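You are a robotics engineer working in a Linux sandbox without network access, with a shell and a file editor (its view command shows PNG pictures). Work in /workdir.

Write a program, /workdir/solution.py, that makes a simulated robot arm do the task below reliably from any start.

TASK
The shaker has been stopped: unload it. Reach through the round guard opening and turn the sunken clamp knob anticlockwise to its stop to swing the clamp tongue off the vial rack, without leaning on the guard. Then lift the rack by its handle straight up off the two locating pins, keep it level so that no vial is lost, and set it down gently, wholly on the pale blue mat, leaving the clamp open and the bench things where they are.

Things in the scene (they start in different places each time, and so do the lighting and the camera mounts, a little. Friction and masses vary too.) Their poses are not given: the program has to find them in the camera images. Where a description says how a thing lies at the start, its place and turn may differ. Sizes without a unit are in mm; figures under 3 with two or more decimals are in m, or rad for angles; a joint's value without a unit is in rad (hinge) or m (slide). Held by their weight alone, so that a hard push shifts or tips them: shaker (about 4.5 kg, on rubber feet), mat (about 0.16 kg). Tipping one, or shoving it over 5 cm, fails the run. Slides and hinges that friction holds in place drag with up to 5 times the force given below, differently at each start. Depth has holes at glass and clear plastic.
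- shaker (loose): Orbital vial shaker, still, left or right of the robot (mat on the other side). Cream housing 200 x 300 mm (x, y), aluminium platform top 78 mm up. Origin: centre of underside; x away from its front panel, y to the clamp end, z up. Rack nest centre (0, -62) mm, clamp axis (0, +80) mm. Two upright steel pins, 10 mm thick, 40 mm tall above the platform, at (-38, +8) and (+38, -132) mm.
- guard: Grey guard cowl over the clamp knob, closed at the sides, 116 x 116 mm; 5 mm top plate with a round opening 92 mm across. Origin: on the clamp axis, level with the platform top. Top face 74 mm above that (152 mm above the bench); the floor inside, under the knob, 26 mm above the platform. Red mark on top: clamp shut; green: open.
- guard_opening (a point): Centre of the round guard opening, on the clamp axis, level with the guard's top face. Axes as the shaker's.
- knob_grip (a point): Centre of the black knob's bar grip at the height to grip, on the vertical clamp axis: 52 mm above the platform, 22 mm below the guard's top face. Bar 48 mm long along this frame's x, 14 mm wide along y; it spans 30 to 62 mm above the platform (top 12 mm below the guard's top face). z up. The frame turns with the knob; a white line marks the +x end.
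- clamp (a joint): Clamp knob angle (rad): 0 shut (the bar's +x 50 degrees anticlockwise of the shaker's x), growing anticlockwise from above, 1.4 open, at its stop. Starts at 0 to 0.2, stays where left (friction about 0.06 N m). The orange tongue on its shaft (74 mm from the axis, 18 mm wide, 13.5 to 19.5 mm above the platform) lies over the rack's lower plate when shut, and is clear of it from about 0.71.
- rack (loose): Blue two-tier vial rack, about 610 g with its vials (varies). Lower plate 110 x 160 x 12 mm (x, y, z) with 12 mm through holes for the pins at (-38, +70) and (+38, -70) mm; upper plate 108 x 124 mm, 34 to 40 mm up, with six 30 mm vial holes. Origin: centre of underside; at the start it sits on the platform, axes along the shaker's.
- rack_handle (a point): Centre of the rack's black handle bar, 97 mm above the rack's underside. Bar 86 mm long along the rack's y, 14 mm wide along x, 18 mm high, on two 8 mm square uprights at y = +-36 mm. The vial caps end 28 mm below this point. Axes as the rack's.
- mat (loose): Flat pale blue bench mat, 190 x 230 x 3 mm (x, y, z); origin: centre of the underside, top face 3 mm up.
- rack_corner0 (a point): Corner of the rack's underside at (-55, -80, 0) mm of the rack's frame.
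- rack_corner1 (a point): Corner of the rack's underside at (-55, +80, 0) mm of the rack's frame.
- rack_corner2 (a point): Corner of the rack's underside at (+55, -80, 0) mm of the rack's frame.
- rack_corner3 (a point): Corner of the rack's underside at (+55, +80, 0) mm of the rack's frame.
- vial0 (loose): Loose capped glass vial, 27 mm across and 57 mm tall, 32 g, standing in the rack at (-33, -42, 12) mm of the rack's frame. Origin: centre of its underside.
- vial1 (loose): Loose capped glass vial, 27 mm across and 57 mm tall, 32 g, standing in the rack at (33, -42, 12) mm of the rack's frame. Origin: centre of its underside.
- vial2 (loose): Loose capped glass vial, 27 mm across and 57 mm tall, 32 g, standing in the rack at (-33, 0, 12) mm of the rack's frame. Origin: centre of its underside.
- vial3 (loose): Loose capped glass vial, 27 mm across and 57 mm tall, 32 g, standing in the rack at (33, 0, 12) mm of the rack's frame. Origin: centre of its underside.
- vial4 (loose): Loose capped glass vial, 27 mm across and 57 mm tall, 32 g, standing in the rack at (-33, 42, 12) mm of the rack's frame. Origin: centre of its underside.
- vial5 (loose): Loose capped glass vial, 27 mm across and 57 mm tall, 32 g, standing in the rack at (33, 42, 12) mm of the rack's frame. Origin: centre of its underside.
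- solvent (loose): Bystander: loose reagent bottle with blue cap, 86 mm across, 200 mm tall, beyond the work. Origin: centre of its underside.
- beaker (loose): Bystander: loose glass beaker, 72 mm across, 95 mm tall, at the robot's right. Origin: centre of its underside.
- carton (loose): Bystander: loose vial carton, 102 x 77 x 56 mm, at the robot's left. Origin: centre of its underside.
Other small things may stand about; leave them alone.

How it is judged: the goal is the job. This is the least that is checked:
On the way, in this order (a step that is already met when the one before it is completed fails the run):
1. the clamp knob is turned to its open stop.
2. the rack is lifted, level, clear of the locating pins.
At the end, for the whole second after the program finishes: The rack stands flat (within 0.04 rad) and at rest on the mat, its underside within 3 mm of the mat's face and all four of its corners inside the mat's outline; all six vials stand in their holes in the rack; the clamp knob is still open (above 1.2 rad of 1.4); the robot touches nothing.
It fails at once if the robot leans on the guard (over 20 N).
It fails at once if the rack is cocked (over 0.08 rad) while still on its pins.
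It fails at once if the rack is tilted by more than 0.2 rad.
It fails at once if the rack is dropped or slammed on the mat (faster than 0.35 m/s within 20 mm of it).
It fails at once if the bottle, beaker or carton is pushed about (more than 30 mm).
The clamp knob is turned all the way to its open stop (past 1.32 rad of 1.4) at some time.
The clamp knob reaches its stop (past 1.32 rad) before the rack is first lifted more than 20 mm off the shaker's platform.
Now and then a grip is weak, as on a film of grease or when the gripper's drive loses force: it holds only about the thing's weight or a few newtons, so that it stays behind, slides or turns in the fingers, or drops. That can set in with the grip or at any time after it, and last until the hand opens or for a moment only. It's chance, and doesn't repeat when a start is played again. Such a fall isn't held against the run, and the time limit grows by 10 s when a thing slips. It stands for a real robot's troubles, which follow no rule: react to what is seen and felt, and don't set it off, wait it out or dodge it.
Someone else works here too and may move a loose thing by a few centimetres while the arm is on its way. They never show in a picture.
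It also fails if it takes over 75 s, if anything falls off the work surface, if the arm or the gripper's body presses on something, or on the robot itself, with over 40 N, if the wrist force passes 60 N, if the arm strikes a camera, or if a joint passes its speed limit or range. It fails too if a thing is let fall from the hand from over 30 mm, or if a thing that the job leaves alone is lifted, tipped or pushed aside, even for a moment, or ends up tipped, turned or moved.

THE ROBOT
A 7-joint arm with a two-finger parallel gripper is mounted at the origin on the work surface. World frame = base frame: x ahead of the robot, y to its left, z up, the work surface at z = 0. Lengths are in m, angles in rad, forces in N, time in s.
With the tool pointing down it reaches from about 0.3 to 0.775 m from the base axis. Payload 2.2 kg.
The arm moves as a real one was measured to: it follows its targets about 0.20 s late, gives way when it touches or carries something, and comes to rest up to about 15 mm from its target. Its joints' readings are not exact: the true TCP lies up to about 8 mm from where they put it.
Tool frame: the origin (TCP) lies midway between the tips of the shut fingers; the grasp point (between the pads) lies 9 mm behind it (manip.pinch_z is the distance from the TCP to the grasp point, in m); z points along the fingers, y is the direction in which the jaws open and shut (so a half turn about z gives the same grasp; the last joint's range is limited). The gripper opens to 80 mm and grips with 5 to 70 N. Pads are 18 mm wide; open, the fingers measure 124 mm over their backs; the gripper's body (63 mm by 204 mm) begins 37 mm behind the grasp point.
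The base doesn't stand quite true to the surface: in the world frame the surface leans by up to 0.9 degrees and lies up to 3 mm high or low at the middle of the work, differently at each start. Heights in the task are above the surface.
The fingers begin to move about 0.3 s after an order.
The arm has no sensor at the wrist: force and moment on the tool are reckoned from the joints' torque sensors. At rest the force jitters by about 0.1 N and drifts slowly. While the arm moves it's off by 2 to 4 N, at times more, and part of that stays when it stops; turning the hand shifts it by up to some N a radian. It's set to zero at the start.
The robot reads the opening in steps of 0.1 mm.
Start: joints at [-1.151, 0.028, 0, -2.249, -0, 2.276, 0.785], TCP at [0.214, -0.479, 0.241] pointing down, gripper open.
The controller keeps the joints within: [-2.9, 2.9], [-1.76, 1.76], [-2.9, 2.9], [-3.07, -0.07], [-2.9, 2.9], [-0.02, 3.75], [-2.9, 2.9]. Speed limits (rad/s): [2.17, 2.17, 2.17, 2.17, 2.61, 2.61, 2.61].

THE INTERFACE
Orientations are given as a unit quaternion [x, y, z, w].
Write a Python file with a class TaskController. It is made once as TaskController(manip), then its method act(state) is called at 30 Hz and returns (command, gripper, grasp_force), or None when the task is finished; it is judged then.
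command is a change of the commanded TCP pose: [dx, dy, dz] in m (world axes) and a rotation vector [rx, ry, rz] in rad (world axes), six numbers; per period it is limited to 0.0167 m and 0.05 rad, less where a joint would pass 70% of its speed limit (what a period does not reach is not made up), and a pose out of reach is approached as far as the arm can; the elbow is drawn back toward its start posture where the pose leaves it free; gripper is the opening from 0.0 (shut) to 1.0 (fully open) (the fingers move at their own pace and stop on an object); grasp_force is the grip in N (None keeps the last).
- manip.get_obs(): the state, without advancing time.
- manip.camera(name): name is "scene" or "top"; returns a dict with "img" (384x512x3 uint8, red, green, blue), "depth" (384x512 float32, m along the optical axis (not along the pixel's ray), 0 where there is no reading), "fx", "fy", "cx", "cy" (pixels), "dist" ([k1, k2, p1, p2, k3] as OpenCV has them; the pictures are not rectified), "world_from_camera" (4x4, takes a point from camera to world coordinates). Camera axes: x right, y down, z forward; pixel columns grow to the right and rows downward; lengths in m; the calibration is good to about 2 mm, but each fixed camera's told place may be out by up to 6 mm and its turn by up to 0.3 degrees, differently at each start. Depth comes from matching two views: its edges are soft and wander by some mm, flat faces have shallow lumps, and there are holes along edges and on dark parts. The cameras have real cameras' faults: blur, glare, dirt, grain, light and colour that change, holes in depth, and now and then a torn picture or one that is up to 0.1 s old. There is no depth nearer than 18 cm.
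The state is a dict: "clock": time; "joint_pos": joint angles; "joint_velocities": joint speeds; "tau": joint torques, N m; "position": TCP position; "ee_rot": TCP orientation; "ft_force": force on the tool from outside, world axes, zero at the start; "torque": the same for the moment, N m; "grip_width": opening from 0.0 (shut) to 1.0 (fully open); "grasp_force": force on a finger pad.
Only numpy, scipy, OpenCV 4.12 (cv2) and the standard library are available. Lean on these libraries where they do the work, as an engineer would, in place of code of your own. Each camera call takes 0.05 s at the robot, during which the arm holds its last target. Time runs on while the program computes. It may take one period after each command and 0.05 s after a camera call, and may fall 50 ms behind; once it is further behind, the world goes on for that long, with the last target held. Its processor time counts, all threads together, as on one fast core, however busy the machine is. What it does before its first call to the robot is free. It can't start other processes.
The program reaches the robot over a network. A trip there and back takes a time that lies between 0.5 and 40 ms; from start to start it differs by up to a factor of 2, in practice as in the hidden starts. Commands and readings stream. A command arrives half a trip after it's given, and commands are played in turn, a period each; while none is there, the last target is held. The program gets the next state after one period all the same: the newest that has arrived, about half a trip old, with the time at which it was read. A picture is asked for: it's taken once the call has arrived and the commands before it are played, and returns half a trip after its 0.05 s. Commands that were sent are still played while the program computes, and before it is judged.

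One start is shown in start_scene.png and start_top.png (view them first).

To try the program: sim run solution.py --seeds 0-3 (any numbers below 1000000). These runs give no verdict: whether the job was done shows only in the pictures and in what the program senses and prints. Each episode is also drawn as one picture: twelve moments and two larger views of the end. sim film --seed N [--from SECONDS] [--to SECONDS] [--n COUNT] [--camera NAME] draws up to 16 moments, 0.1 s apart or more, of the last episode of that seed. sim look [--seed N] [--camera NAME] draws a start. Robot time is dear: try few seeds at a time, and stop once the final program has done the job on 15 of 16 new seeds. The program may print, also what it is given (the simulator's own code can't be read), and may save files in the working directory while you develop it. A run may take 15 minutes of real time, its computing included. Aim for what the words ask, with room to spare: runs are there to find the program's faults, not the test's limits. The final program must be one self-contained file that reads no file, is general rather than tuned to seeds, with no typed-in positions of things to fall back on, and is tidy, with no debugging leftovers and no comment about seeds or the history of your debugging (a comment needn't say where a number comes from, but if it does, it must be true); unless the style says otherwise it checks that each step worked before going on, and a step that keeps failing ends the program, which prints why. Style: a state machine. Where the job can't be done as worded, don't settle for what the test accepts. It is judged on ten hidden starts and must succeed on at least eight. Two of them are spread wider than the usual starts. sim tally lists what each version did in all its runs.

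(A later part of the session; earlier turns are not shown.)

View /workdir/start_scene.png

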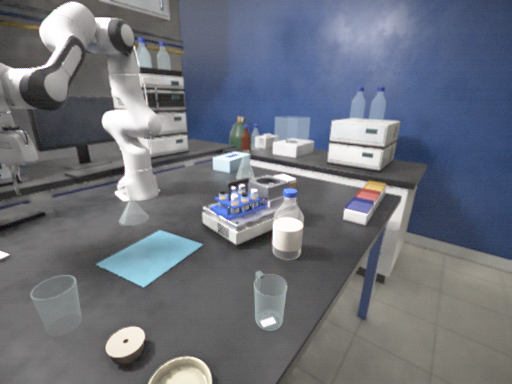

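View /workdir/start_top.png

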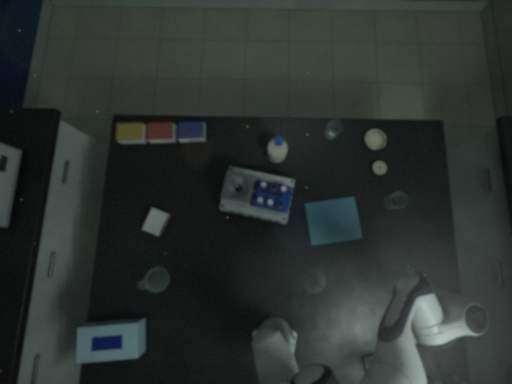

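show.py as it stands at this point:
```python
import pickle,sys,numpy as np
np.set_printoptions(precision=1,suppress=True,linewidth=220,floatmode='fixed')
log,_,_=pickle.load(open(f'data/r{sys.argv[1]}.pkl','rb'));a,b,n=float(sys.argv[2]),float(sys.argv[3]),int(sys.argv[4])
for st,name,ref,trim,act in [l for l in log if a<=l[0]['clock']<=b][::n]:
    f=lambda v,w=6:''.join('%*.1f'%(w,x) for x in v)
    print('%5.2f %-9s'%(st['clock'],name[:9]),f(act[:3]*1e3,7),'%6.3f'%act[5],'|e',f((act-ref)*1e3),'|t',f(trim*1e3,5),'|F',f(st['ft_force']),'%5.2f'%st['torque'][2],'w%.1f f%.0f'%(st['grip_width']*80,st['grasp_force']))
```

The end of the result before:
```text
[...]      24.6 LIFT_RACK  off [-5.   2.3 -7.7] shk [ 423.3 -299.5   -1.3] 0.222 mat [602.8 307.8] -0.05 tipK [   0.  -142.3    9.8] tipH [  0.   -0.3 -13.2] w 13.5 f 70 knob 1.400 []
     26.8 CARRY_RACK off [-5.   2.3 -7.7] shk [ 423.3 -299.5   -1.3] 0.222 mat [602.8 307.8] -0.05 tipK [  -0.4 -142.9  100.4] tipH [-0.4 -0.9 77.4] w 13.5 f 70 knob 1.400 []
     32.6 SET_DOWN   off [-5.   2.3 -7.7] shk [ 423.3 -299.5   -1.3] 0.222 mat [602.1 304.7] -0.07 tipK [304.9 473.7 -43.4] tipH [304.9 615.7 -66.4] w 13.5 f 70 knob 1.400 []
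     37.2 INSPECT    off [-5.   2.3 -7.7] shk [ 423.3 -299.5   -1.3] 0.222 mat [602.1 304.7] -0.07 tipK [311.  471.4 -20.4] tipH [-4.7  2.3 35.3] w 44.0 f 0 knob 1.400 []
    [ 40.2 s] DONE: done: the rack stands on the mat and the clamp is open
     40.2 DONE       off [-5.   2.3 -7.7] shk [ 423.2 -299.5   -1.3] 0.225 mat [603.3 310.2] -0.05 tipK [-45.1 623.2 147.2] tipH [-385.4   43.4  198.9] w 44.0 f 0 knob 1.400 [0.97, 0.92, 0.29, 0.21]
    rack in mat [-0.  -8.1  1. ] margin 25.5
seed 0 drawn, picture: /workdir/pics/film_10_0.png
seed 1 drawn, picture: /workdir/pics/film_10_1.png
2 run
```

View /workdir/pics/film_10_1.png

```bash
cd /workdir; python3 show.py 598_116 21 36 5; echo; python3 show.py 423_-299 23 37.5 5
```

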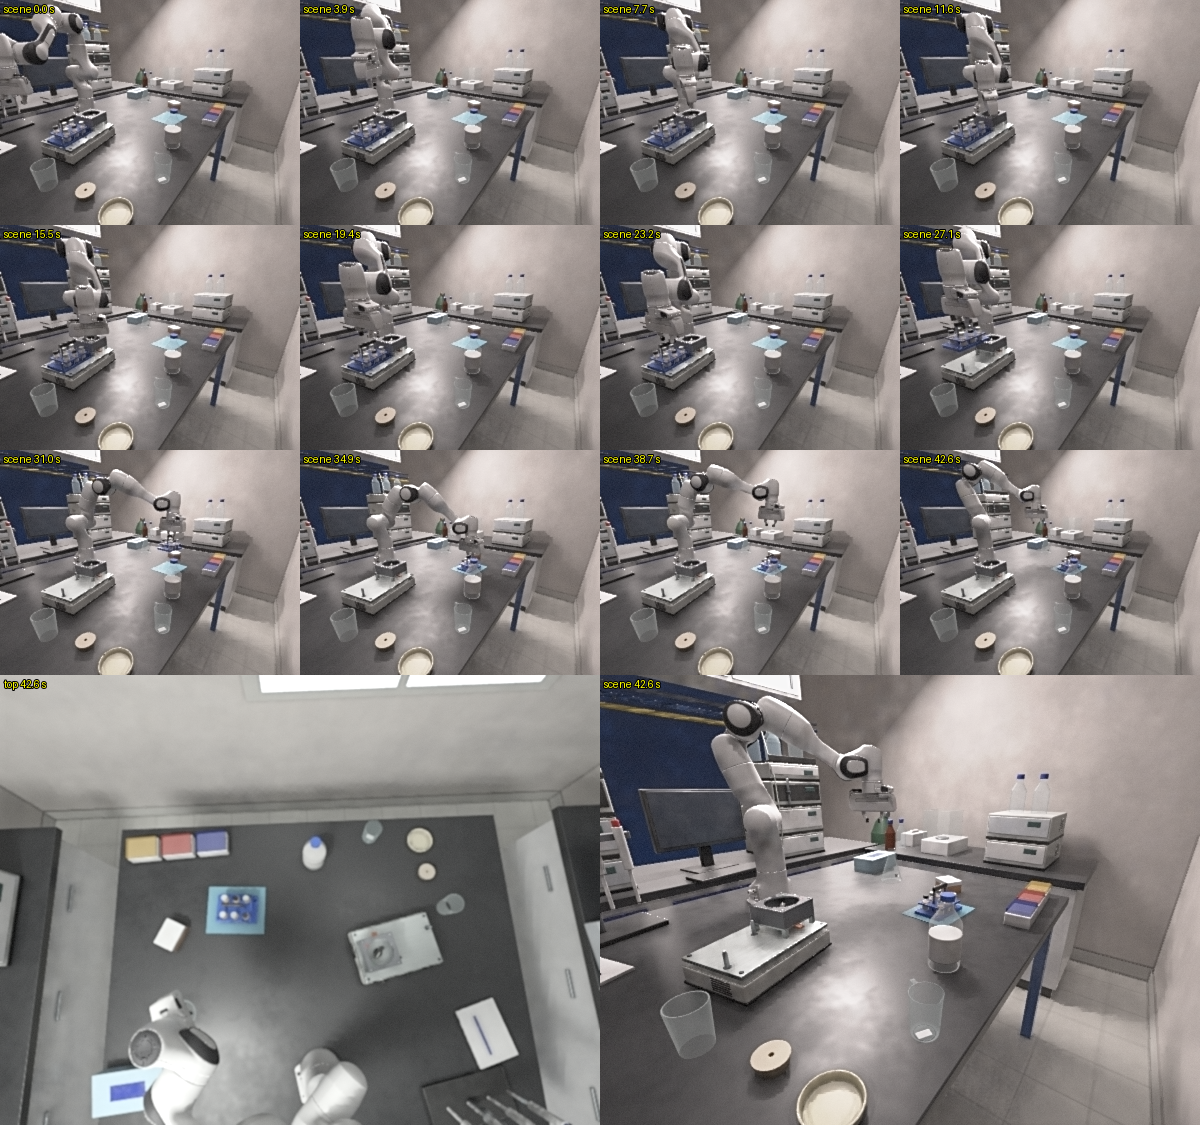

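```text
21.00 SIGHT_RAC   584.7   54.1  221.8  1.315 |e   -2.3  -0.1  -1.0   0.9  -4.7  -9.7 |t   5.9 -2.3  1.0-13.0 -1.3 20.1 |F   -8.3 -12.3  -0.8  0.78 w44.0 f0
21.17 SIGHT_RAC   587.3   54.0  222.3  1.322 |e    0.3  -0.3  -0.4  -1.0  -7.9  -2.7 |t   6.4 -2.1  1.4-12.7  2.7 23.4 |F   -8.4 -12.4  -0.6  0.80 w44.0 f0
21.33 GRIP_RACK   589.2   54.2  222.5  1.327 |e    2.1  -0.0   0.7  -1.2  -9.0   2.0 |t   5.5 -2.0  1.6-11.8  7.7 23.2 |F   -8.7 -12.1  -0.3  0.78 w44.0 f0
21.50 GRIP_RACK   589.2   54.4  222.2  1.328 |e    2.2   0.1   3.2  -0.7  -5.4   3.4 |t   4.2 -2.1  1.8-11.1 11.9 21.1 |F   -8.5 -11.8  -0.3  0.77 w44.0 f0
21.67 GRIP_RACK   588.6   54.3  220.7  1.328 |e    1.6  -0.0   6.4  -0.5  -1.3   3.3 |t   3.1 -2.2  1.4-10.7 13.9 18.7 |F   -7.9 -11.8  -0.8  0.76 w44.0 f0
21.83 GRIP_RACK   588.0   54.1  217.4  1.328 |e    1.0  -0.3  10.1  -0.6   4.3   3.0 |t   2.3 -2.1  0.4-10.3 12.7 16.6 |F   -7.4 -11.3   0.3  0.74 w44.0 f0
22.00 GRIP_RACK   586.8   54.0  211.7  1.327 |e   -0.1  -0.6  12.7  -1.3  14.0   2.9 |t   2.1 -1.9 -1.0 -9.5  7.3 14.5 |F   -8.1 -11.6   0.6  0.79 w44.0 f0
22.17 GRIP_RACK   586.9   54.0  203.9  1.328 |e    0.0  -0.6  13.3  -2.0  19.1   2.9 |t   2.3 -1.5 -2.6 -8.2 -0.7 12.5 |F   -8.1 -12.1   0.5  0.82 w44.0 f0
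22.33 GRIP_RACK   587.9   54.3  193.9  1.328 |e    1.1  -0.5  11.6  -2.1  14.1   3.1 |t   1.9 -1.2 -4.0 -6.7 -8.5 10.4 |F   -7.8 -11.7  -0.0  0.78 w44.0 f0
22.50 GRIP_RACK   588.0   54.5  183.3  1.328 |e    1.3  -0.4   7.8  -2.1   7.6   3.3 |t   1.1 -1.0 -4.2 -5.2-14.0  8.2 |F   -7.7 -11.5   0.1  0.75 w44.0 f0
22.67 GRIP_RACK   587.4   54.6  174.5  1.328 |e    0.6  -0.3   2.7  -1.9   2.1   3.4 |t   0.5 -0.8 -3.2 -3.8-16.7  5.9 |F   -7.8 -12.7  -0.8  0.80 w44.0 f0
22.83 GRIP_RACK   586.7   54.6  169.6  1.328 |e   -0.1  -0.2  -2.1  -1.4  -1.2   3.4 |t   0.3 -0.7 -1.8 -2.6-16.7  3.5 |F   -7.3 -11.6  -0.9  0.74 w44.0 f0
23.00 GRIP_RACK   586.6   54.7  169.1  1.328 |e   -0.1  -0.2  -2.7  -0.8  -2.4   3.3 |t   0.5 -0.5 -0.4 -1.8-15.2  1.3 |F   -7.3 -11.9  -0.4  0.75 w44.0 f0
23.17 GRIP_RACK   586.6   54.6  169.1  1.328 |e   -0.1  -0.3  -2.7  -0.3  -2.4   3.1 |t   0.5 -0.3  1.1 -1.4-13.5 -0.9 |F   -7.3 -12.0  -0.6  0.75 w44.0 f0
23.33 GRIP_RACK   586.6   54.6  169.1  1.328 |e   -0.1  -0.2  -2.7   0.1  -2.3   3.0 |t   0.6 -0.1  2.5 -1.4-11.8 -3.0 |F   -7.4 -11.9  -0.5  0.75 w44.0 f0
23.50 GRIP_RACK   586.6   54.7  169.1  1.328 |e   -0.1  -0.2  -2.7   0.5  -2.3   3.0 |t   0.7  0.0  4.0 -1.6-10.2 -5.1 |F   -7.5 -11.9  -0.4  0.75 w44.0 f0
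23.67 GRIP_RACK   586.6   54.8  169.1  1.328 |e   -0.1  -0.1  -2.7   0.8  -2.3   3.1 |t   0.8  0.1  5.4 -2.2 -8.6 -7.2 |F   -7.5 -12.2  -0.5  0.76 w44.0 f0
23.83 GRIP_RACK   586.8   54.9  169.7  1.328 |e    0.1   0.0  -2.1   1.2  -3.3   3.1 |t   0.9  0.1  6.7 -2.9 -6.6 -9.4 |F   -7.4 -12.2  -1.0  0.76 w44.0 f0
24.00 GRIP_RACK   587.4   55.0  170.9  1.327 |e    0.7   0.1  -0.9   1.6  -5.6   2.8 |t   0.8  0.1  6.9 -3.1 -6.1 -9.8 |F   -7.9 -12.2  -1.9  0.77 w44.0 f0
24.17 GRIP_RACK   587.7   55.0  171.7  1.327 |e    1.0   0.2  -0.1   2.0  -7.0   2.2 |t   0.8  0.1  6.9 -3.1 -6.1 -9.8 |F   -7.4 -12.3  -2.2  0.76 w44.0 f0
24.33 GRIP_RACK   587.7   55.1  171.8  1.327 |e    1.0   0.2   0.0   2.4  -7.1   2.0 |t   0.8  0.1  6.9 -3.1 -6.1 -9.8 |F   -7.2 -12.5  -2.2  0.77 w36.3 f0
24.50 GRIP_RACK   587.7   55.1  171.8  1.326 |e    1.0   0.3   0.0   2.7  -7.0   1.8 |t   0.8  0.1  6.9 -3.1 -6.1 -9.8 |F   -7.3 -12.5  -2.1  0.76 w20.2 f0
24.67 GRIP_RACK   587.9   55.2  171.9  1.326 |e    1.2   0.3   0.2   2.9  -7.4   1.7 |t   0.8  0.1  6.9 -3.1 -6.1 -9.8 |F   -5.4 -12.2  -6.1  0.87 w13.5 f70
24.83 LIFT_RACK   587.9   55.2  171.9  1.326 |e   -0.0   0.0  -0.5   0.1  -0.0   0.0 |t  -0.4 -0.2  6.8 -6.2  1.2-11.5 |F   -5.4 -12.1  -6.1  0.87 w13.5 f70
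25.00 LIFT_RACK   587.9   55.2  171.9  1.326 |e   -0.0   0.0  -3.2   0.4  -0.2  -0.0 |t  -0.4 -0.2  6.9 -6.4  1.2-11.5 |F   -5.5 -12.2  -6.0  0.88 w13.5 f70
25.17 LIFT_RACK   587.9   55.2  171.9  1.326 |e   -0.0   0.1  -8.1   0.7  -0.6  -0.1 |t  -0.4 -0.2  7.8 -6.7  1.2-11.5 |F   -5.5 -12.3  -6.2  0.88 w13.5 f70
25.33 LIFT_RACK   588.2   55.1  172.2  1.326 |e    0.2   0.1 -14.9   1.2  -1.8  -0.3 |t  -0.5 -0.2  9.7 -7.3  1.7-11.3 |F   -5.7 -12.3  -8.5  0.87 w13.5 f70
25.50 LIFT_RACK   588.6   55.1  173.9  1.326 |e    0.6   0.2 -22.6   1.6   0.0  -0.4 |t  -0.8 -0.3 11.7 -8.1  2.0-11.0 |F   -6.1 -12.3  -8.9  0.86 w13.5 f70
25.67 LIFT_RACK   589.1   55.1  181.5  1.326 |e    1.0   0.4 -24.8   2.2   3.4  -0.2 |t  -1.4 -0.4 13.7 -9.2 -0.1-10.8 |F   -6.2 -12.8  -8.5  0.85 w13.5 f70
25.83 LIFT_RACK   589.1   55.0  193.9  1.326 |e    1.0   0.4 -21.6   3.2   3.0  -0.0 |t  -2.2 -0.6 15.7-11.0 -2.9-10.7 |F   -7.0 -12.8  -7.0  0.86 w13.5 f70
26.00 LIFT_RACK   588.6   54.7  206.7  1.327 |e    0.4   0.2 -18.8   2.9   0.0   1.1 |t  -2.7 -0.7 17.7-13.0 -4.5-11.2 |F   -7.0 -13.0  -5.8  0.85 w13.5 f70
26.17 LIFT_RACK   586.4   55.0  218.2  1.326 |e   -1.9   0.7 -15.9   2.5   3.4  -0.6 |t  -2.1 -1.0 19.7-14.6 -6.4-11.2 |F   -7.8 -13.2  -7.1  0.83 w13.5 f70
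26.33 LIFT_RACK   585.7   55.1  229.6  1.325 |e   -2.6   0.8  -7.2   1.2   3.2  -0.9 |t  -0.7 -1.5 21.7-15.7 -9.2-10.5 |F   -8.8 -13.4  -8.0  0.86 w13.5 f70
26.50 LIFT_RACK   586.4   54.9  237.6  1.326 |e   -1.9   0.6  -2.4   0.2  -0.4  -0.5 |t   0.5 -2.0 21.9-16.1-10.1-10.0 |F   -9.7 -13.9  -7.4  0.91 w13.5 f70
26.67 LIFT_RACK   587.3   54.4  241.1  1.326 |e   -1.0   0.2  -4.2  -0.5  -1.4  -0.3 |t   1.4 -2.2 20.7-15.8 -9.5 -9.8 |F   -9.7 -13.9  -8.4  0.91 w13.5 f70
26.83 LIFT_RACK   588.3   53.9  243.7  1.325 |e   -0.2  -0.2  -9.2  -0.6  -0.3  -0.9 |t   1.7 -2.1 20.3-15.1 -9.3 -9.3 |F   -9.4 -14.6  -8.5  0.92 w13.5 f70
27.00 LIFT_RACK   589.3   53.8  248.6  1.325 |e    0.9  -0.2 -12.7  -0.3   0.9  -1.2 |t   1.3 -1.8 21.4-14.6-10.2 -8.5 |F   -9.5 -13.8  -8.5  0.90 w13.5 f70
27.17 LIFT_RACK   590.0   53.9  257.0  1.325 |e    1.5   0.0  -9.9   0.3   0.7  -0.9 |t   0.5 -1.7 23.0-14.4-11.4 -7.7 |F   -8.1 -13.1  -8.7  0.83 w13.5 f70
27.33 CARRY_RAC   589.9   54.1  266.4  1.326 |e    1.6   1.3  -2.1   0.8  -0.9  -2.0 |t  -0.5 -1.7 23.5-14.8-11.5 -7.2 |F   -7.3 -12.7  -9.4  0.79 w13.5 f70
27.50 CARRY_RAC   588.9   53.8  272.2  1.326 |e    3.5  14.4   3.8   0.6  -1.9 -18.2 |t  -1.0 -1.8 22.3-15.4-10.2 -7.0 |F   -7.3 -12.0  -7.9  0.78 w13.5 f70
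27.67 CARRY_RAC   588.6   48.2  273.2  1.323 |e    8.9  35.7   5.2  -2.8  -0.1 -54.2 |t  -1.8 -3.1 20.3-14.6 -9.2 -2.3 |F   -8.0 -10.5  -7.6  0.75 w13.5 f70
27.83 CARRY_RAC   587.0   28.3  271.3  1.346 |e   15.2  53.5   3.7  -5.0   5.0 -79.1 |t  -3.7 -5.1 18.4-12.0-10.5  5.7 |F   -8.5  -9.7  -7.9  0.77 w13.5 f70
28.00 CARRY_RAC   579.6  -10.1  268.5  1.389 |e   17.4  60.1   1.5  -7.9  14.8 -91.1 |t  -5.7 -7.1 17.4 -8.3-16.0 13.7 |F   -8.6 -11.4  -7.1  0.82 w13.5 f70
28.17 CARRY_RAC   567.5  -59.2  267.4  1.446 |e   15.4  58.7   0.9  -9.2  21.5 -93.5 |t  -7.7 -8.8 17.2 -3.8-24.0 21.7 |F   -7.4 -11.0  -8.2  0.77 w13.5 f70
28.33 CARRY_RAC   553.7 -111.4  267.5  1.512 |e   11.3  52.5   1.5  -9.8  17.9 -85.3 |t  -8.4 -8.1 16.8  1.0-32.0 29.7 |F   -5.9 -13.3  -6.0  0.81 w13.5 f70
28.50 CARRY_RAC   539.6 -160.5  267.4  1.578 |e    5.5  42.9   1.9 -10.3  12.5 -67.5 |t  -6.8 -6.2 16.0  6.3-39.3 35.7 |F   -6.1 -14.1  -6.9  0.79 w13.5 f70
28.67 CARRY_RAC   527.2 -200.3  267.7  1.638 |e   -0.6  32.4   2.5  -3.5   4.1 -44.2 |t  -4.8 -4.2 15.0 10.0-43.5 37.1 |F   -4.6 -12.9  -7.6  0.69 w13.5 f70
28.83 CARRY_RAC   516.7 -228.7  267.9  1.685 |e   -7.7  20.2   2.9   4.4  -4.8 -18.0 |t  -2.8 -2.9 13.6  8.9-42.3 33.6 |F   -6.9 -12.8  -8.2  0.68 w13.5 f70
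29.00 CARRY_RAC   510.7 -245.7  266.6  1.712 |e  -13.2   5.9   2.6   7.6  -7.6   6.3 |t  -0.8 -3.3 12.4  4.8-37.9 27.8 |F   -6.2 -14.7  -6.9  0.79 w13.5 f70
29.17 CARRY_RAC   510.8 -252.4  264.5  1.719 |e  -13.0  -0.9  10.9   6.3  -6.0  13.4 |t   1.2 -3.5 12.1  0.7-33.9 21.0 |F   -6.4 -15.2  -6.8  0.81 w13.5 f70
29.33 CARRY_RAC   514.1 -251.6  258.7  1.723 |e   -9.6  -0.4  25.3   4.5  -5.1  17.5 |t   3.2 -3.0 11.6 -2.6-30.4 13.4 |F   -6.1 -14.9  -5.9  0.83 w13.5 f70
29.50 CARRY_RAC   518.6 -250.9  244.9  1.728 |e   -4.9  -0.0  38.3   1.3  -3.0  22.5 |t   5.2 -3.3  9.7 -4.6-27.8  5.4 |F   -6.0 -14.9  -6.2  0.85 w13.5 f70
29.67 CARRY_RAC   522.1 -251.9  220.3  1.729 |e   -1.2  -1.5  43.0  -3.1   0.1  23.5 |t   6.6 -3.0  7.7 -3.4-26.9 -2.6 |F   -5.0 -14.6  -7.8  0.81 w13.5 f70
29.83 CARRY_RAC   523.4 -252.0  188.2  1.725 |e    0.2  -1.9  37.8  -2.9   3.8  19.3 |t   6.9 -2.1  5.7 -1.2-28.6-10.6 |F   -5.3 -13.0  -6.8  0.74 w13.5 f70
30.00 CARRY_RAC   523.6 -251.0  156.3  1.719 |e    0.6  -1.1  26.2  -0.4   5.2  13.0 |t   6.7 -1.4  4.3 -0.1-31.7-18.1 |F   -5.7 -13.7  -7.0  0.78 w13.5 f70
30.17 CARRY_RAC   523.4 -249.8  130.2  1.712 |e    0.4  -0.1  10.4   1.4   4.0   6.2 |t   6.4 -1.2  5.2 -0.7-34.7-23.1 |F   -4.7 -13.8  -6.9  0.77 w13.5 f70
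30.33 CARRY_RAC   523.4 -249.5  114.4  1.706 |e    0.4   0.2  -4.5   1.5   2.3   0.6 |t   6.1 -1.4  7.2 -1.8-36.8-25.0 |F   -4.9 -14.3  -7.4  0.80 w13.5 f70
30.50 CARRY_RAC   523.9 -249.9  110.9  1.702 |e    0.9  -0.2  -7.9   1.5  -0.9  -3.6 |t   5.6 -1.4  9.2 -2.8-37.3-23.5 |F   -4.4 -13.9  -6.3  0.77 w13.5 f70
31.05 CARRY_RAC   524.5 -250.2  111.0  1.700 |e    1.8  -0.7  -7.8   3.2  -5.1   1.7 |t   4.8 -1.0 11.2 -4.5-34.6-20.3 |F   -4.6 -14.1  -6.6  0.78 w13.5 f70
31.22 SET_DOWN    524.7 -250.0  111.2  1.697 |e    2.5  -0.8  -7.6   3.5  -5.7   9.8 |t   3.8 -0.7 13.2 -6.8-31.3-16.6 |F   -4.4 -14.3  -6.9  0.78 w13.5 f70
31.38 SET_DOWN    525.4 -249.8  112.6  1.687 |e    3.1  -0.6  -6.3   3.2  -8.0   0.1 |t   2.4 -0.3 15.2 -9.1-27.2-15.7 |F   -4.5 -14.2  -7.5  0.77 w13.5 f70
31.55 SET_DOWN    526.3 -249.6  114.6  1.683 |e    4.1  -0.4  -0.1   2.8 -11.7  -3.8 |t   0.5 -0.0 17.2-11.1-21.6-14.0 |F   -5.0 -14.4  -7.6  0.77 w13.5 f70
31.72 SET_DOWN    526.1 -249.3  114.9  1.682 |e    3.9  -0.2   4.4   3.2 -12.0  -5.4 |t  -1.5  0.2 18.4-13.2-15.1-10.8 |F   -4.7 -14.3  -7.3  0.77 w13.5 f70
31.88 SET_DOWN    523.7 -248.7  113.0  1.683 |e    1.6   0.4   6.6   2.7  -5.9  -3.6 |t  -2.9  0.0 17.8-15.3-10.3 -7.8 |F   -4.1 -14.7  -7.0  0.79 w13.5 f70
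32.05 SET_DOWN    520.6 -247.9  110.4  1.686 |e   -1.5   1.1   8.3   2.4   1.7  -0.9 |t  -2.7 -0.6 16.4-17.0 -9.4 -6.4 |F   -4.1 -14.3  -6.3  0.79 w13.5 f70
32.22 SET_DOWN    517.8 -247.1  108.2  1.688 |e   -4.3   1.8  10.2   3.4   8.0   0.9 |t  -1.1 -1.5 14.4-19.1-12.9 -6.6 |F   -4.5 -14.5  -6.4  0.83 w13.5 f70
32.38 SET_DOWN    517.0 -247.0  105.3  1.688 |e   -5.0   1.9  11.5   3.1   8.2   1.2 |t   0.9 -2.7 12.4-21.5-17.9 -7.5 |F   -4.8 -13.9  -5.5  0.79 w13.5 f70
32.55 SET_DOWN    517.9 -247.5   99.8  1.688 |e   -4.2   1.3  10.1   0.6   3.8   0.6 |t   2.9 -3.7 10.4-22.7-21.4 -8.1 |F   -5.4 -14.5  -6.6  0.82 w13.5 f70
32.72 SET_DOWN    518.9 -248.1   93.9  1.687 |e   -3.1   0.6   8.4  -2.6  -1.7   0.3 |t   4.8 -4.4  8.6-22.1-22.3 -8.3 |F   -5.4 -15.1  -1.8  0.81 w13.5 f70
32.88 SET_DOWN    520.4 -248.8   93.8  1.687 |e   -1.7  -0.1  10.0  -5.7  -8.4  -0.4 |t   5.4 -4.5  7.8-20.9-20.9 -8.3 |F   -7.9 -14.2   1.6  0.81 w13.5 f70
33.05 SET_DOWN    520.5 -248.9   93.8  1.687 |e    0.1  -0.0   0.0  -0.1  -0.3   0.1 |t   6.9 -4.4 -2.2-15.3-11.9 -7.9 |F   -7.2 -14.9  -0.3  0.81 w13.7 f20
33.22 SET_DOWN    520.9 -249.0   93.8  1.686 |e    0.5  -0.1   0.0   0.4  -2.5  -0.7 |t   6.9 -4.4 -2.2-15.3-11.9 -7.9 |F   -8.3 -14.2   2.6  0.82 w13.7 f20
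33.38 SET_DOWN    521.1 -249.1   93.8  1.686 |e    0.6  -0.2  -0.0   0.7  -3.1  -0.5 |t   6.9 -4.4 -2.2-15.3-11.9 -7.9 |F   -7.0 -14.5   1.3  0.80 w16.0 f0
33.55 SET_DOWN    521.8 -249.2   93.3  1.686 |e    1.3  -0.3  -0.5   0.2  -4.1  -0.3 |t   6.9 -4.4 -2.2-15.3-11.9 -7.9 |F   -7.2 -14.4   0.9  0.79 w31.1 f0
33.72 SET_DOWN    522.0 -249.2   92.9  1.686 |e    1.5  -0.3  -1.1   0.2  -4.1  -0.2 |t   6.7 -4.3 -2.0-15.3-11.3 -7.9 |F   -7.0 -14.5   0.8  0.79 w43.2 f0
33.88 SET_DOWN    522.1 -249.3   92.8  1.686 |e    1.6  -0.4  -2.9  -0.0  -4.0  -0.2 |t   5.7 -4.1 -1.4-15.4 -8.6 -7.8 |F   -7.1 -14.5   0.9  0.80 w44.0 f0
34.05 SET_DOWN    522.2 -249.6   93.0  1.687 |e    1.7  -0.6  -6.7  -1.2  -4.0  -0.1 |t   4.7 -3.7 -0.4-14.9 -6.0 -7.7 |F   -7.1 -14.5   0.7  0.80 w44.0 f0
34.22 SET_DOWN    523.2 -250.2   93.9  1.687 |e    2.6  -1.1 -11.3  -3.2  -5.5   0.1 |t   3.5 -3.0  1.3-13.2 -2.9 -7.7 |F   -7.4 -14.6   0.2  0.80 w44.0 f0
34.38 SET_DOWN    524.9 -251.0   96.3  1.687 |e    4.3  -1.9 -13.8  -5.8  -9.9   0.2 |t   1.7 -2.0  3.3-10.2  1.6 -7.8 |F   -6.1 -15.1  -0.4  0.79 w44.0 f0
34.55 SET_DOWN    525.1 -250.9  101.9  1.687 |e    4.5  -1.7 -13.3  -5.0  -9.9   0.2 |t  -0.3 -0.9  5.3 -6.6  7.3 -8.0 |F   -6.3 -15.3   0.3  0.80 w44.0 f0
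34.72 SET_DOWN    524.2 -250.3  109.5  1.687 |e    3.6  -1.1 -10.6  -1.5  -5.9   0.1 |t  -2.3 -0.0  7.3 -4.6 11.8 -8.0 |F   -5.6 -14.0   0.5  0.75 w44.0 f0
34.88 SET_DOWN    523.3 -249.8  117.3  1.687 |e    2.6  -0.5  -7.9   1.4  -1.6   0.0 |t  -3.9  0.6  8.9 -4.8 14.0 -8.1 |F   -5.5 -14.5  -0.3  0.79 w44.0 f0
35.05 SET_DOWN    522.5 -249.7  124.4  1.687 |e    1.8  -0.3  -6.6   2.4   1.2   0.0 |t  -5.1  0.9  9.2 -6.4 13.8 -8.1 |F   -5.2 -14.1  -1.3  0.77 w44.0 f0
35.22 SET_DOWN    522.1 -249.7  130.9  1.687 |e    1.4  -0.3  -7.6   1.8   2.0   0.0 |t  -6.1  1.2  8.5 -7.9 12.5 -8.1 |F   -5.8 -14.3  -2.1  0.78 w44.0 f0
35.38 SET_DOWN    522.0 -249.9  137.4  1.687 |e    1.2  -0.4  -6.4   0.7   1.5   0.0 |t  -6.9  1.5  8.0 -8.8 11.2 -8.2 |F   -5.5 -14.8  -1.8  0.81 w44.0 f0
35.55 INSPECT     521.9 -250.0  143.6  1.687 |e    1.1  -0.5  -5.0  -0.1  -0.1  -0.0 |t  -7.7  1.9  7.8 -8.9 10.8 -8.2 |F   -6.0 -15.6  -1.7  0.85 w44.0 f0
35.72 INSPECT     521.1 -249.7  147.8  1.687 |e    0.4  -0.2 -22.7  -0.1  -0.4  -0.0 |t  -8.2  2.1  7.0 -8.7 11.2 -8.1 |F   -6.3 -15.2  -2.1  0.83 w44.0 f0
35.88 INSPECT     519.7 -248.9  158.1  1.687 |e   -1.1   0.6 -48.6   1.8   2.7   0.5 |t  -7.9  2.0  8.2 -9.4 10.2 -8.3 |F   -7.3 -15.8  -2.1  0.88 w44.0 f0

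23.01 GRIP_RACK   443.4 -362.8  200.7  1.800 |e   -0.7  -0.1   9.7   0.1   1.4   6.5 |t   0.2 -3.6 -3.5-19.8 -0.9  2.4 |F   -4.8  10.9   2.4  0.47 w44.0 f0
23.18 GRIP_RACK   444.2 -363.5  192.6  1.800 |e    0.2  -0.8   9.9  -0.1   2.0   6.7 |t   0.3 -3.2 -3.7-19.9 -2.3 -1.6 |F   -4.8  11.1   2.2  0.49 w44.0 f0
23.34 GRIP_RACK   444.5 -363.8  183.8  1.800 |e    0.6  -1.1   8.7  -0.6   1.8   6.8 |t   0.0 -2.5 -3.5-19.6 -3.6 -5.7 |F   -4.8  10.5   2.0  0.46 w44.0 f0
23.51 GRIP_RACK   444.2 -363.5  175.6  1.798 |e    0.4  -0.9   5.1  -1.0   1.8   4.9 |t  -0.3 -1.9 -3.0-18.9 -4.9 -9.3 |F   -4.2  10.7   1.7  0.43 w44.0 f0
23.68 GRIP_RACK   443.9 -363.1  169.6  1.795 |e    0.1  -0.4  -0.5  -1.1   1.8   2.0 |t  -0.4 -1.5 -2.2-18.1 -6.3-11.5 |F   -4.0  10.8   1.2  0.41 w44.0 f0
23.84 GRIP_RACK   443.8 -362.8  167.9  1.793 |e   -0.0  -0.1  -2.2  -1.0   1.5  -0.1 |t  -0.4 -1.4 -1.8-17.8 -6.8-11.8 |F   -3.7  10.4   1.4  0.39 w44.0 f0
24.01 GRIP_RACK   444.0 -362.8  167.9  1.792 |e    0.1  -0.1  -2.2  -1.2   0.7  -1.0 |t  -0.4 -1.4 -1.8-17.8 -6.8-11.8 |F   -3.8  10.6   1.2  0.39 w44.0 f0
24.18 GRIP_RACK   444.0 -362.9  168.0  1.792 |e    0.2  -0.2  -2.2  -1.1   0.4  -1.3 |t  -0.4 -1.4 -1.8-17.8 -6.8-11.8 |F   -3.9  10.6   1.2  0.41 w39.2 f0
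24.34 GRIP_RACK   444.0 -362.8  167.9  1.792 |e    0.2  -0.2  -2.2  -0.9   0.3  -1.5 |t  -0.4 -1.4 -1.8-17.8 -6.8-11.8 |F   -3.9  10.6   1.2  0.41 w23.4 f0
24.51 GRIP_RACK   444.0 -363.0  167.9  1.791 |e    0.1  -0.3  -2.2  -1.0  -0.0  -1.7 |t  -0.4 -1.4 -1.8-17.8 -6.8-11.8 |F   -4.9  10.9   2.3  0.48 w13.5 f70
24.68 LIFT_RACK   443.9 -363.0  167.9  1.791 |e   -0.0   0.0  -0.3   0.0  -0.0  -0.0 |t  -0.5 -1.1  0.5-16.9 -6.6-10.1 |F   -4.8  11.0   2.4  0.48 w13.5 f70
24.84 LIFT_RACK   444.0 -363.0  167.9  1.791 |e   -0.0   0.0  -2.5   0.2  -0.1  -0.1 |t  -0.5 -1.1  0.5-17.0 -6.6-10.1 |F   -4.9  10.9   2.6  0.49 w13.5 f70
25.01 LIFT_RACK   444.0 -363.0  167.9  1.791 |e   -0.1   0.0  -6.9   0.2  -0.3  -0.1 |t  -0.5 -1.1  1.2-17.2 -6.4-10.0 |F   -4.6  10.8   2.0  0.48 w13.5 f70
25.18 LIFT_RACK   444.0 -363.0  168.0  1.791 |e   -0.1   0.0 -13.5   0.2  -0.5  -0.1 |t  -0.4 -1.1  3.0-17.4 -6.2 -9.9 |F   -3.9  10.2  -1.0  0.48 w13.5 f70
25.34 LIFT_RACK   444.0 -363.1  168.2  1.791 |e   -0.2  -0.0 -22.2   0.0  -0.8  -0.3 |t  -0.4 -1.1  5.0-17.5 -5.7 -9.7 |F   -4.3  10.5  -5.2  0.44 w13.5 f70
25.51 LIFT_RACK   444.0 -363.0  170.3  1.791 |e   -0.4   0.1 -30.1  -0.3  -1.5  -0.3 |t  -0.3 -1.0  7.0-17.4 -4.7 -9.5 |F   -4.2  10.5  -7.1  0.44 w13.5 f70
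25.68 LIFT_RACK   443.9 -362.8  179.7  1.791 |e   -0.5   0.3 -30.7   0.1  -1.9  -0.2 |t  -0.0 -1.2  9.0-17.4 -3.5 -9.4 |F   -4.1  10.4  -7.6  0.42 w13.5 f70
25.84 LIFT_RACK   444.2 -363.0  193.3  1.791 |e   -0.4   0.1 -27.1   0.1  -2.4  -0.3 |t   0.2 -1.3 11.0-17.5 -1.9 -9.1 |F   -4.2  10.9  -7.1  0.43 w13.5 f70
26.01 LIFT_RACK   444.6 -362.9  206.4  1.792 |e   -0.1   0.2 -23.9   0.5  -2.4   0.4 |t   0.3 -1.4 13.0-17.9 -0.3 -9.2 |F   -3.7   9.8  -6.8  0.36 w13.5 f70
26.18 LIFT_RACK   445.8 -362.3  218.7  1.792 |e    1.1   0.8 -21.0   1.4  -2.6   0.8 |t  -0.2 -1.8 15.0-18.7  1.6 -9.7 |F   -5.0  10.1  -8.0  0.49 w13.5 f70
26.34 LIFT_RACK   446.1 -362.4  230.3  1.792 |e    1.3   0.7 -16.3   1.5  -1.3   0.8 |t  -1.1 -2.4 17.0-19.9  2.9-10.4 |F   -3.7  10.2  -8.1  0.38 w13.5 f70
26.51 LIFT_RACK   445.6 -363.0  240.3  1.792 |e    0.7   0.2 -14.4   0.7  -0.0   0.4 |t  -1.8 -2.7 19.0-20.7  3.3-10.8 |F   -4.7   9.5  -8.4  0.46 w13.5 f70
26.68 LIFT_RACK   444.9 -363.6  249.4  1.791 |e   -0.1  -0.4 -11.5   0.5   1.3  -0.1 |t  -2.0 -2.5 20.9-21.2  2.7-10.9 |F   -4.5   8.8  -7.4  0.43 w13.5 f70
26.84 CARRY_RAC   444.6 -363.8  258.5  1.791 |e   -0.4  -0.8  -4.7   0.1   0.9  -0.5 |t  -1.9 -2.1 22.3-21.5  1.8-10.6 |F   -5.1   8.8  -6.4  0.47 w13.5 f70
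27.01 CARRY_RAC   444.7 -363.6  265.0  1.791 |e   -1.5  -5.5   1.8  -0.8  -0.6   1.7 |t  -1.6 -1.7 22.0-21.2  1.8-10.3 |F   -4.9   9.1  -7.6  0.46 w13.5 f70
27.18 CARRY_RAC   445.7 -361.4  266.7  1.790 |e   -3.4 -15.2   3.5   0.0  -0.6   5.1 |t  -1.4 -1.1 20.4-20.8  2.4-10.0 |F   -5.1   7.9  -7.1  0.46 w13.5 f70
27.34 CARRY_RAC   449.9 -355.0  266.3  1.785 |e   -3.6 -27.3   3.1   2.5   0.5   8.4 |t  -1.9  0.7 18.6-21.8  2.3 -9.7 |F   -5.0   7.8  -7.0  0.47 w13.5 f70
27.51 CARRY_RAC   455.3 -340.1  264.4  1.779 |e   -4.2 -37.3   1.2   7.0   5.2  11.9 |t  -3.2  2.7 17.5-24.9  0.3 -9.5 |F   -5.6   7.5  -7.3  0.53 w13.5 f70
27.68 CARRY_RAC   460.8 -314.9  262.8  1.771 |e   -6.1 -42.8  -0.4  11.7  13.3  16.5 |t  -4.7  4.7 17.4-30.3 -5.2-10.3 |F   -4.6   7.7  -5.7  0.47 w13.5 f70
27.84 CARRY_RAC   466.7 -282.5  263.1  1.760 |e   -8.9 -46.3  -0.0  12.8  18.7  20.5 |t  -5.7  6.7 17.6-36.9-13.1-12.1 |F   -4.7   9.6  -5.8  0.47 w13.5 f70
28.01 CARRY_RAC   473.9 -245.4  264.3  1.746 |e  -11.3 -49.3   1.2   7.4  15.6  22.8 |t  -6.2  8.0 17.1-42.1-21.1-14.4 |F   -3.9   8.6  -5.1  0.42 w13.5 f70
28.18 CARRY_RAC   481.9 -203.7  264.9  1.730 |e  -13.8 -51.3   1.9  -0.2  10.7  24.3 |t  -5.7  8.1 16.1-43.8-27.7-16.6 |F   -3.9   9.2  -7.0  0.40 w13.5 f70
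28.34 CARRY_RAC   490.5 -159.2  264.6  1.712 |e  -16.3 -53.1   1.5  -7.4   6.4  25.6 |t  -4.5  7.1 15.1-40.7-32.3-18.7 |F   -3.3   8.4  -6.0  0.38 w13.5 f70
28.51 CARRY_RAC   500.2 -113.7  263.8  1.693 |e  -18.2 -55.6   0.8 -12.4   3.1  26.2 |t  -2.6  5.9 14.4-34.8-35.1-20.7 |F   -4.4   8.8  -5.7  0.50 w13.5 f70
28.68 CARRY_RAC   509.3  -67.6  263.9  1.672 |e  -20.7 -58.0   0.9 -15.4  -1.7  25.5 |t  -0.6  5.3 13.9-27.5-35.4-22.3 |F   -4.2   9.0  -7.5  0.51 w13.5 f70
28.84 CARRY_RAC   515.6  -20.4  264.4  1.651 |e  -26.0 -59.0   1.5 -16.5  -6.7  23.7 |t   1.4  5.8 13.1-19.5-32.2-22.9 |F   -4.9  10.1  -7.4  0.55 w13.5 f70
29.01 CARRY_RAC   525.5   27.6  265.3  1.629 |e  -27.4 -57.7   2.4 -10.1 -14.1  21.0 |t   3.4  6.6 12.0-12.5-26.3-22.0 |F   -3.1  10.9  -5.5  0.46 w13.5 f70
29.18 CARRY_RAC   538.3   74.9  264.8  1.610 |e  -25.1 -54.7   1.9  -1.2 -21.5  19.7 |t   5.4  7.5 10.7 -9.6-18.3-20.4 |F   -3.2  10.8  -7.0  0.47 w13.5 f70
29.34 CARRY_RAC   550.8  119.9  263.0  1.593 |e  -22.5 -50.7   0.1   4.0 -19.2  19.6 |t   7.4  8.2 10.2-11.2-10.3-19.5 |F   -5.9   8.9  -5.5  0.66 w13.5 f70
29.51 CARRY_RAC   562.4  161.7  261.6  1.577 |e  -19.7 -45.5  -1.2   4.7 -10.6  18.7 |t   9.4  8.9 10.8-14.3 -3.3-19.5 |F   -3.7  10.5  -5.1  0.55 w13.5 f70
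29.68 CARRY_RAC   573.3  200.8  261.6  1.562 |e  -16.5 -38.2  -1.3   3.8  -1.5  17.0 |t  11.4  9.0 11.6-17.0 -0.2-20.2 |F   -2.9  10.5  -6.1  0.49 w13.5 f70
29.84 CARRY_RAC   583.4  235.5  262.2  1.548 |e  -12.6 -29.6  -0.6   3.3   5.2  13.7 |t  13.4  8.0 12.3-19.3 -2.0-21.0 |F   -3.9  10.0  -6.9  0.55 w13.5 f70
30.01 CARRY_RAC   593.2  262.8  262.4  1.535 |e   -7.6 -22.2  -0.5   1.5   7.5   8.8 |t  15.0  6.6 12.6-20.8 -6.2-20.6 |F   -3.7   9.9  -5.4  0.55 w13.5 f70
30.18 CARRY_RAC   601.8  283.3  261.8  1.525 |e   -2.2 -14.9  -1.0  -0.3   6.8   3.8 |t  14.8  5.4 13.1-21.0-10.5-18.9 |F   -4.4  10.6  -5.9  0.61 w13.5 f70
30.34 CARRY_RAC   608.1  297.9  261.0  1.518 |e    2.5  -6.7  -1.8  -1.2   4.9  -0.0 |t  13.0  4.4 14.1-20.3-14.1-16.6 |F   -4.2  11.3  -6.8  0.65 w13.5 f70
30.51 CARRY_RAC   611.4  306.1  260.7  1.517 |e    5.7   0.9   0.1  -3.8   0.9  -1.5 |t  11.0  3.2 15.2-18.5-15.9-14.6 |F   -2.4  12.8  -6.6  0.55 w13.5 f70
30.68 CARRY_RAC   612.3  307.5  260.7  1.517 |e    6.8   2.3  13.0  -9.3  -3.3  -0.8 |t   9.0  1.9 16.3-14.4-14.5-13.9 |F   -3.2  12.5  -6.7  0.59 w13.5 f70
30.84 CARRY_RAC   612.7  305.3  257.1  1.515 |e    7.5   0.1  31.9 -17.4  -1.1  -3.2 |t   7.0  1.1 15.1 -7.4-12.5-12.4 |F   -1.9  13.0  -4.9  0.53 w13.5 f70
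31.01 CARRY_RAC   611.6  303.2  241.6  1.514 |e    6.7  -2.1  44.7 -22.4   3.4  -4.6 |t   5.0  2.0 13.1  0.6-14.2 -9.6 |F   -2.4  11.0  -5.0  0.51 w13.5 f70
31.18 CARRY_RAC   609.4  303.5  212.6  1.514 |e    4.8  -1.9  45.0 -17.7   4.6  -4.6 |t   3.0  3.1 11.1  8.6-16.9 -6.5 |F   -3.8  10.6  -5.3  0.59 w13.5 f70
31.34 CARRY_RAC   606.2  304.7  178.7  1.515 |e    1.8  -0.7  36.5 -10.8   4.9  -3.4 |t   1.5  3.9  9.1 15.6-20.1 -3.9 |F   -4.1   8.8  -6.2  0.56 w13.5 f70
31.51 CARRY_RAC   603.0  305.6  147.9  1.515 |e   -1.1   0.1  22.8  -3.8   3.6  -3.1 |t   1.7  4.0  7.7 19.5-22.9 -1.7 |F   -3.8   9.2  -6.2  0.53 w13.5 f70
31.68 CARRY_RAC   601.4  305.6  124.9  1.514 |e   -2.7   0.2   5.8   0.7   1.5  -4.4 |t   3.0  3.8  8.4 20.1-24.6  0.8 |F   -4.8  10.8  -6.9  0.67 w13.5 f70
31.84 CARRY_RAC   601.8  305.2  113.5  1.511 |e   -2.3  -0.2  -5.6   2.0  -0.6  -7.2 |t   4.5  3.8 10.4 18.9-24.8  4.6 |F   -5.3  10.8  -6.5  0.72 w13.5 f70
32.01 CARRY_RAC   602.6  304.8  112.5  1.512 |e   -1.5  -0.7  -6.6   2.3  -2.7  -6.3 |t   5.5  4.2 12.4 17.4-23.5  8.7 |F   -5.4  11.4  -5.8  0.74 w13.5 f70
32.52 CARRY_RAC   604.1  305.6  113.8  1.517 |e   -3.4   2.8  -5.2   3.4  -6.0  13.3 |t   5.6  4.1 14.4 15.1-19.8 10.1 |F   -6.1  11.0  -6.4  0.77 w13.5 f70
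32.68 SET_DOWN    606.2  304.4  115.0  1.510 |e   -2.1   2.3  -4.0   4.9  -8.5  10.1 |t   5.6  3.8 16.4 12.4-15.6 10.3 |F   -6.0  11.0  -6.0  0.77 w13.5 f70
32.85 SET_DOWN    609.8  302.3  117.2  1.502 |e    1.5   0.2  -0.2   6.3 -13.3   2.2 |t   5.4  3.3 17.8  8.8 -9.4  7.7 |F   -5.7  11.0  -6.4  0.79 w13.5 f70
33.02 SET_DOWN    610.8  301.5  118.3  1.498 |e    2.5  -0.6   5.2   4.8 -11.6  -1.7 |t   4.1  3.5 18.3  5.3 -2.8  7.9 |F   -5.6  10.7  -5.9  0.77 w13.5 f70
33.18 SET_DOWN    609.2  301.7  117.7  1.497 |e    1.0  -0.5   8.7   1.0  -5.8  -2.5 |t   3.1  3.9 17.1  3.5  2.0  9.6 |F   -5.4  10.5  -5.6  0.73 w13.5 f70
33.35 SET_DOWN    607.5  302.4  115.8  1.499 |e   -0.6   0.2  11.0  -1.7  -1.2  -1.2 |t   3.2  4.0 15.1  4.1  4.0 10.9 |F   -4.9  10.4  -5.2  0.69 w13.5 f70
33.52 SET_DOWN    605.7  302.2  110.6  1.500 |e   -2.4   0.1  10.0  -4.5   6.0   0.3 |t   4.2  3.8 13.1  6.3  2.1 11.1 |F   -5.4  10.7  -5.4  0.73 w13.5 f70
33.68 SET_DOWN    604.0  300.7  104.2  1.501 |e   -4.0  -1.5   7.7  -7.9  15.1   0.9 |t   6.0  4.3 11.3 10.3 -4.0 10.6 |F   -5.0  10.2  -5.9  0.68 w13.5 f70
33.85 SET_DOWN    604.0  299.7   98.4  1.500 |e   -4.1  -2.4   6.1  -8.0  17.5   0.6 |t   8.0  5.5 10.3 15.1-12.0 10.0 |F   -5.0  10.6  -6.0  0.70 w13.5 f70
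34.02 SET_DOWN    605.7  300.5   93.5  1.500 |e   -2.3  -1.7   5.3  -3.4  11.0   0.1 |t   9.6  6.7  9.9 18.5-19.1  9.8 |F   -4.7   9.1  -4.0  0.59 w13.5 f70
34.18 SET_DOWN    608.6  302.5   92.3  1.500 |e    0.6   0.3   8.3   3.5  -0.1   0.1 |t   9.8  7.0  8.8 17.7-21.5  9.7 |F   -4.7   9.5  -3.4  0.64 w13.5 f70
34.35 SET_DOWN    610.1  303.6   90.9  1.500 |e    2.3   1.4  11.1   6.4  -7.3   0.0 |t   8.9  6.3  6.8 14.3-18.6  9.7 |F   -5.3   8.3   0.0  0.65 w13.5 f70
34.52 SET_DOWN    610.7  304.0   90.5  1.500 |e    2.8   1.7  11.6   6.6 -10.3   0.1 |t   8.6  6.1  6.4 13.5-17.6  9.7 |F   -6.3   8.1   3.3  0.67 w13.5 f70
34.68 SET_DOWN    610.8  303.9   90.5  1.501 |e    0.1  -0.0  -0.0  -0.6  -0.4   0.7 |t   5.7  4.4 -5.2  7.2 -7.1  9.6 |F   -6.5   8.5   4.0  0.71 w13.7 f20
34.85 SET_DOWN    610.9  303.9   90.5  1.501 |e    0.2  -0.0  -0.1  -2.2  -1.3   1.2 |t   5.7  4.4 -5.2  7.2 -7.1  9.6 |F   -6.6   8.1   4.5  0.69 w13.7 f20
35.02 SET_DOWN    610.7  303.9   89.8  1.500 |e    0.0  -0.0  -0.7  -2.6  -0.5   0.5 |t   5.7  4.4 -5.2  7.2 -7.1  9.6 |F   -4.8   8.9   1.4  0.65 w18.5 f0
35.18 SET_DOWN    610.3  303.7   86.9  1.500 |e   -0.5  -0.3  -3.6  -3.9   2.3  -0.1 |t   5.7  4.4 -5.2  7.2 -7.1  9.6 |F   -4.5  10.1   1.8  0.65 w34.3 f0
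35.35 SET_DOWN    610.4  303.7   85.9  1.500 |e   -0.3  -0.3  -4.9  -4.1   2.9  -0.3 |t   5.9  4.5 -4.4  8.3 -7.9  9.7 |F   -4.4  10.1   1.6  0.66 w43.6 f0
35.52 SET_DOWN    610.8  304.0   86.3  1.500 |e    0.0   0.0  -6.7  -3.3   2.1  -0.3 |t   6.0  4.6 -2.4 10.8 -9.7  9.9 |F   -4.6  10.0   1.4  0.66 w44.0 f0
35.68 SET_DOWN    612.0  304.7   87.6  1.500 |e    1.2   0.7  -9.8  -0.7  -0.0  -0.1 |t   5.5  4.3 -0.4 12.2-10.4 10.0 |F   -4.8  10.1   0.9  0.67 w44.0 f0
35.85 SET_DOWN    614.0  305.6   89.9  1.500 |e    3.1   1.7 -13.0   2.9  -4.1   0.0 |t   4.2  3.5  1.6 11.1 -8.8 10.0 |F   -5.1  10.7   0.8  0.73 w44.0 f0
36.02 SET_DOWN    615.8  306.3   94.1  1.500 |e    4.9   2.4 -13.8   6.2 -10.0   0.0 |t   2.2  2.3  3.6  8.0 -4.5 10.0 |F   -5.0  10.1   0.9  0.69 w44.0 f0
36.18 SET_DOWN    617.3  306.8  100.9  1.500 |e    6.4   2.9 -12.0   8.3 -16.1  -0.0 |t   0.2  0.8  5.6  3.4  2.8 10.0 |F   -5.2  10.1   0.5  0.71 w44.0 f0
36.35 SET_DOWN    616.7  306.1  108.2  1.500 |e    5.6   2.2  -9.7   5.1 -12.3  -0.0 |t  -1.8 -0.6  7.6 -0.6 10.1 10.0 |F   -4.6  10.7   0.3  0.68 w44.0 f0
36.52 SET_DOWN    615.4  304.9  115.6  1.500 |e    4.3   1.0  -7.3   0.7  -5.8  -0.1 |t  -3.8 -1.5  8.9 -2.2 14.9 10.1 |F   -4.2   9.8  -1.2  0.64 w44.0 f0
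36.68 SET_DOWN    614.3  304.2  122.6  1.500 |e    3.1   0.3  -5.3  -2.0  -0.5  -0.2 |t  -5.6 -1.9  8.9 -1.4 16.6 10.2 |F   -3.6   9.3  -0.7  0.56 w44.0 f0
36.85 SET_DOWN    613.6  304.2  128.5  1.500 |e    2.4   0.3  -4.4  -2.1   2.0  -0.1 |t  -7.1 -2.0  8.1  0.2 15.7 10.3 |F   -3.7   9.3  -0.8  0.58 w44.0 f0
37.02 SET_DOWN    612.7  304.3  133.0  1.500 |e    1.4   0.5  -5.9  -0.9   2.0   0.1 |t  -8.2 -2.3  7.2  1.2 14.1 10.3 |F   -3.2   8.8  -0.2  0.51 w44.0 f0
37.18 INSPECT     611.6  304.2  137.2  1.500 |e    0.3   0.4  -4.7  -0.2   1.2   0.3 |t  -8.7 -2.6  7.1  1.6 13.0 10.1 |F   -3.3   9.3  -0.7  0.52 w44.0 f0
37.35 INSPECT     610.8  303.8  141.5  1.500 |e   -0.5  -0.0 -15.1   0.2  -0.2   0.1 |t  -8.6 -2.7  7.5  1.5 12.7 10.0 |F   -2.9   9.5  -1.1  0.51 w44.0 f0
```

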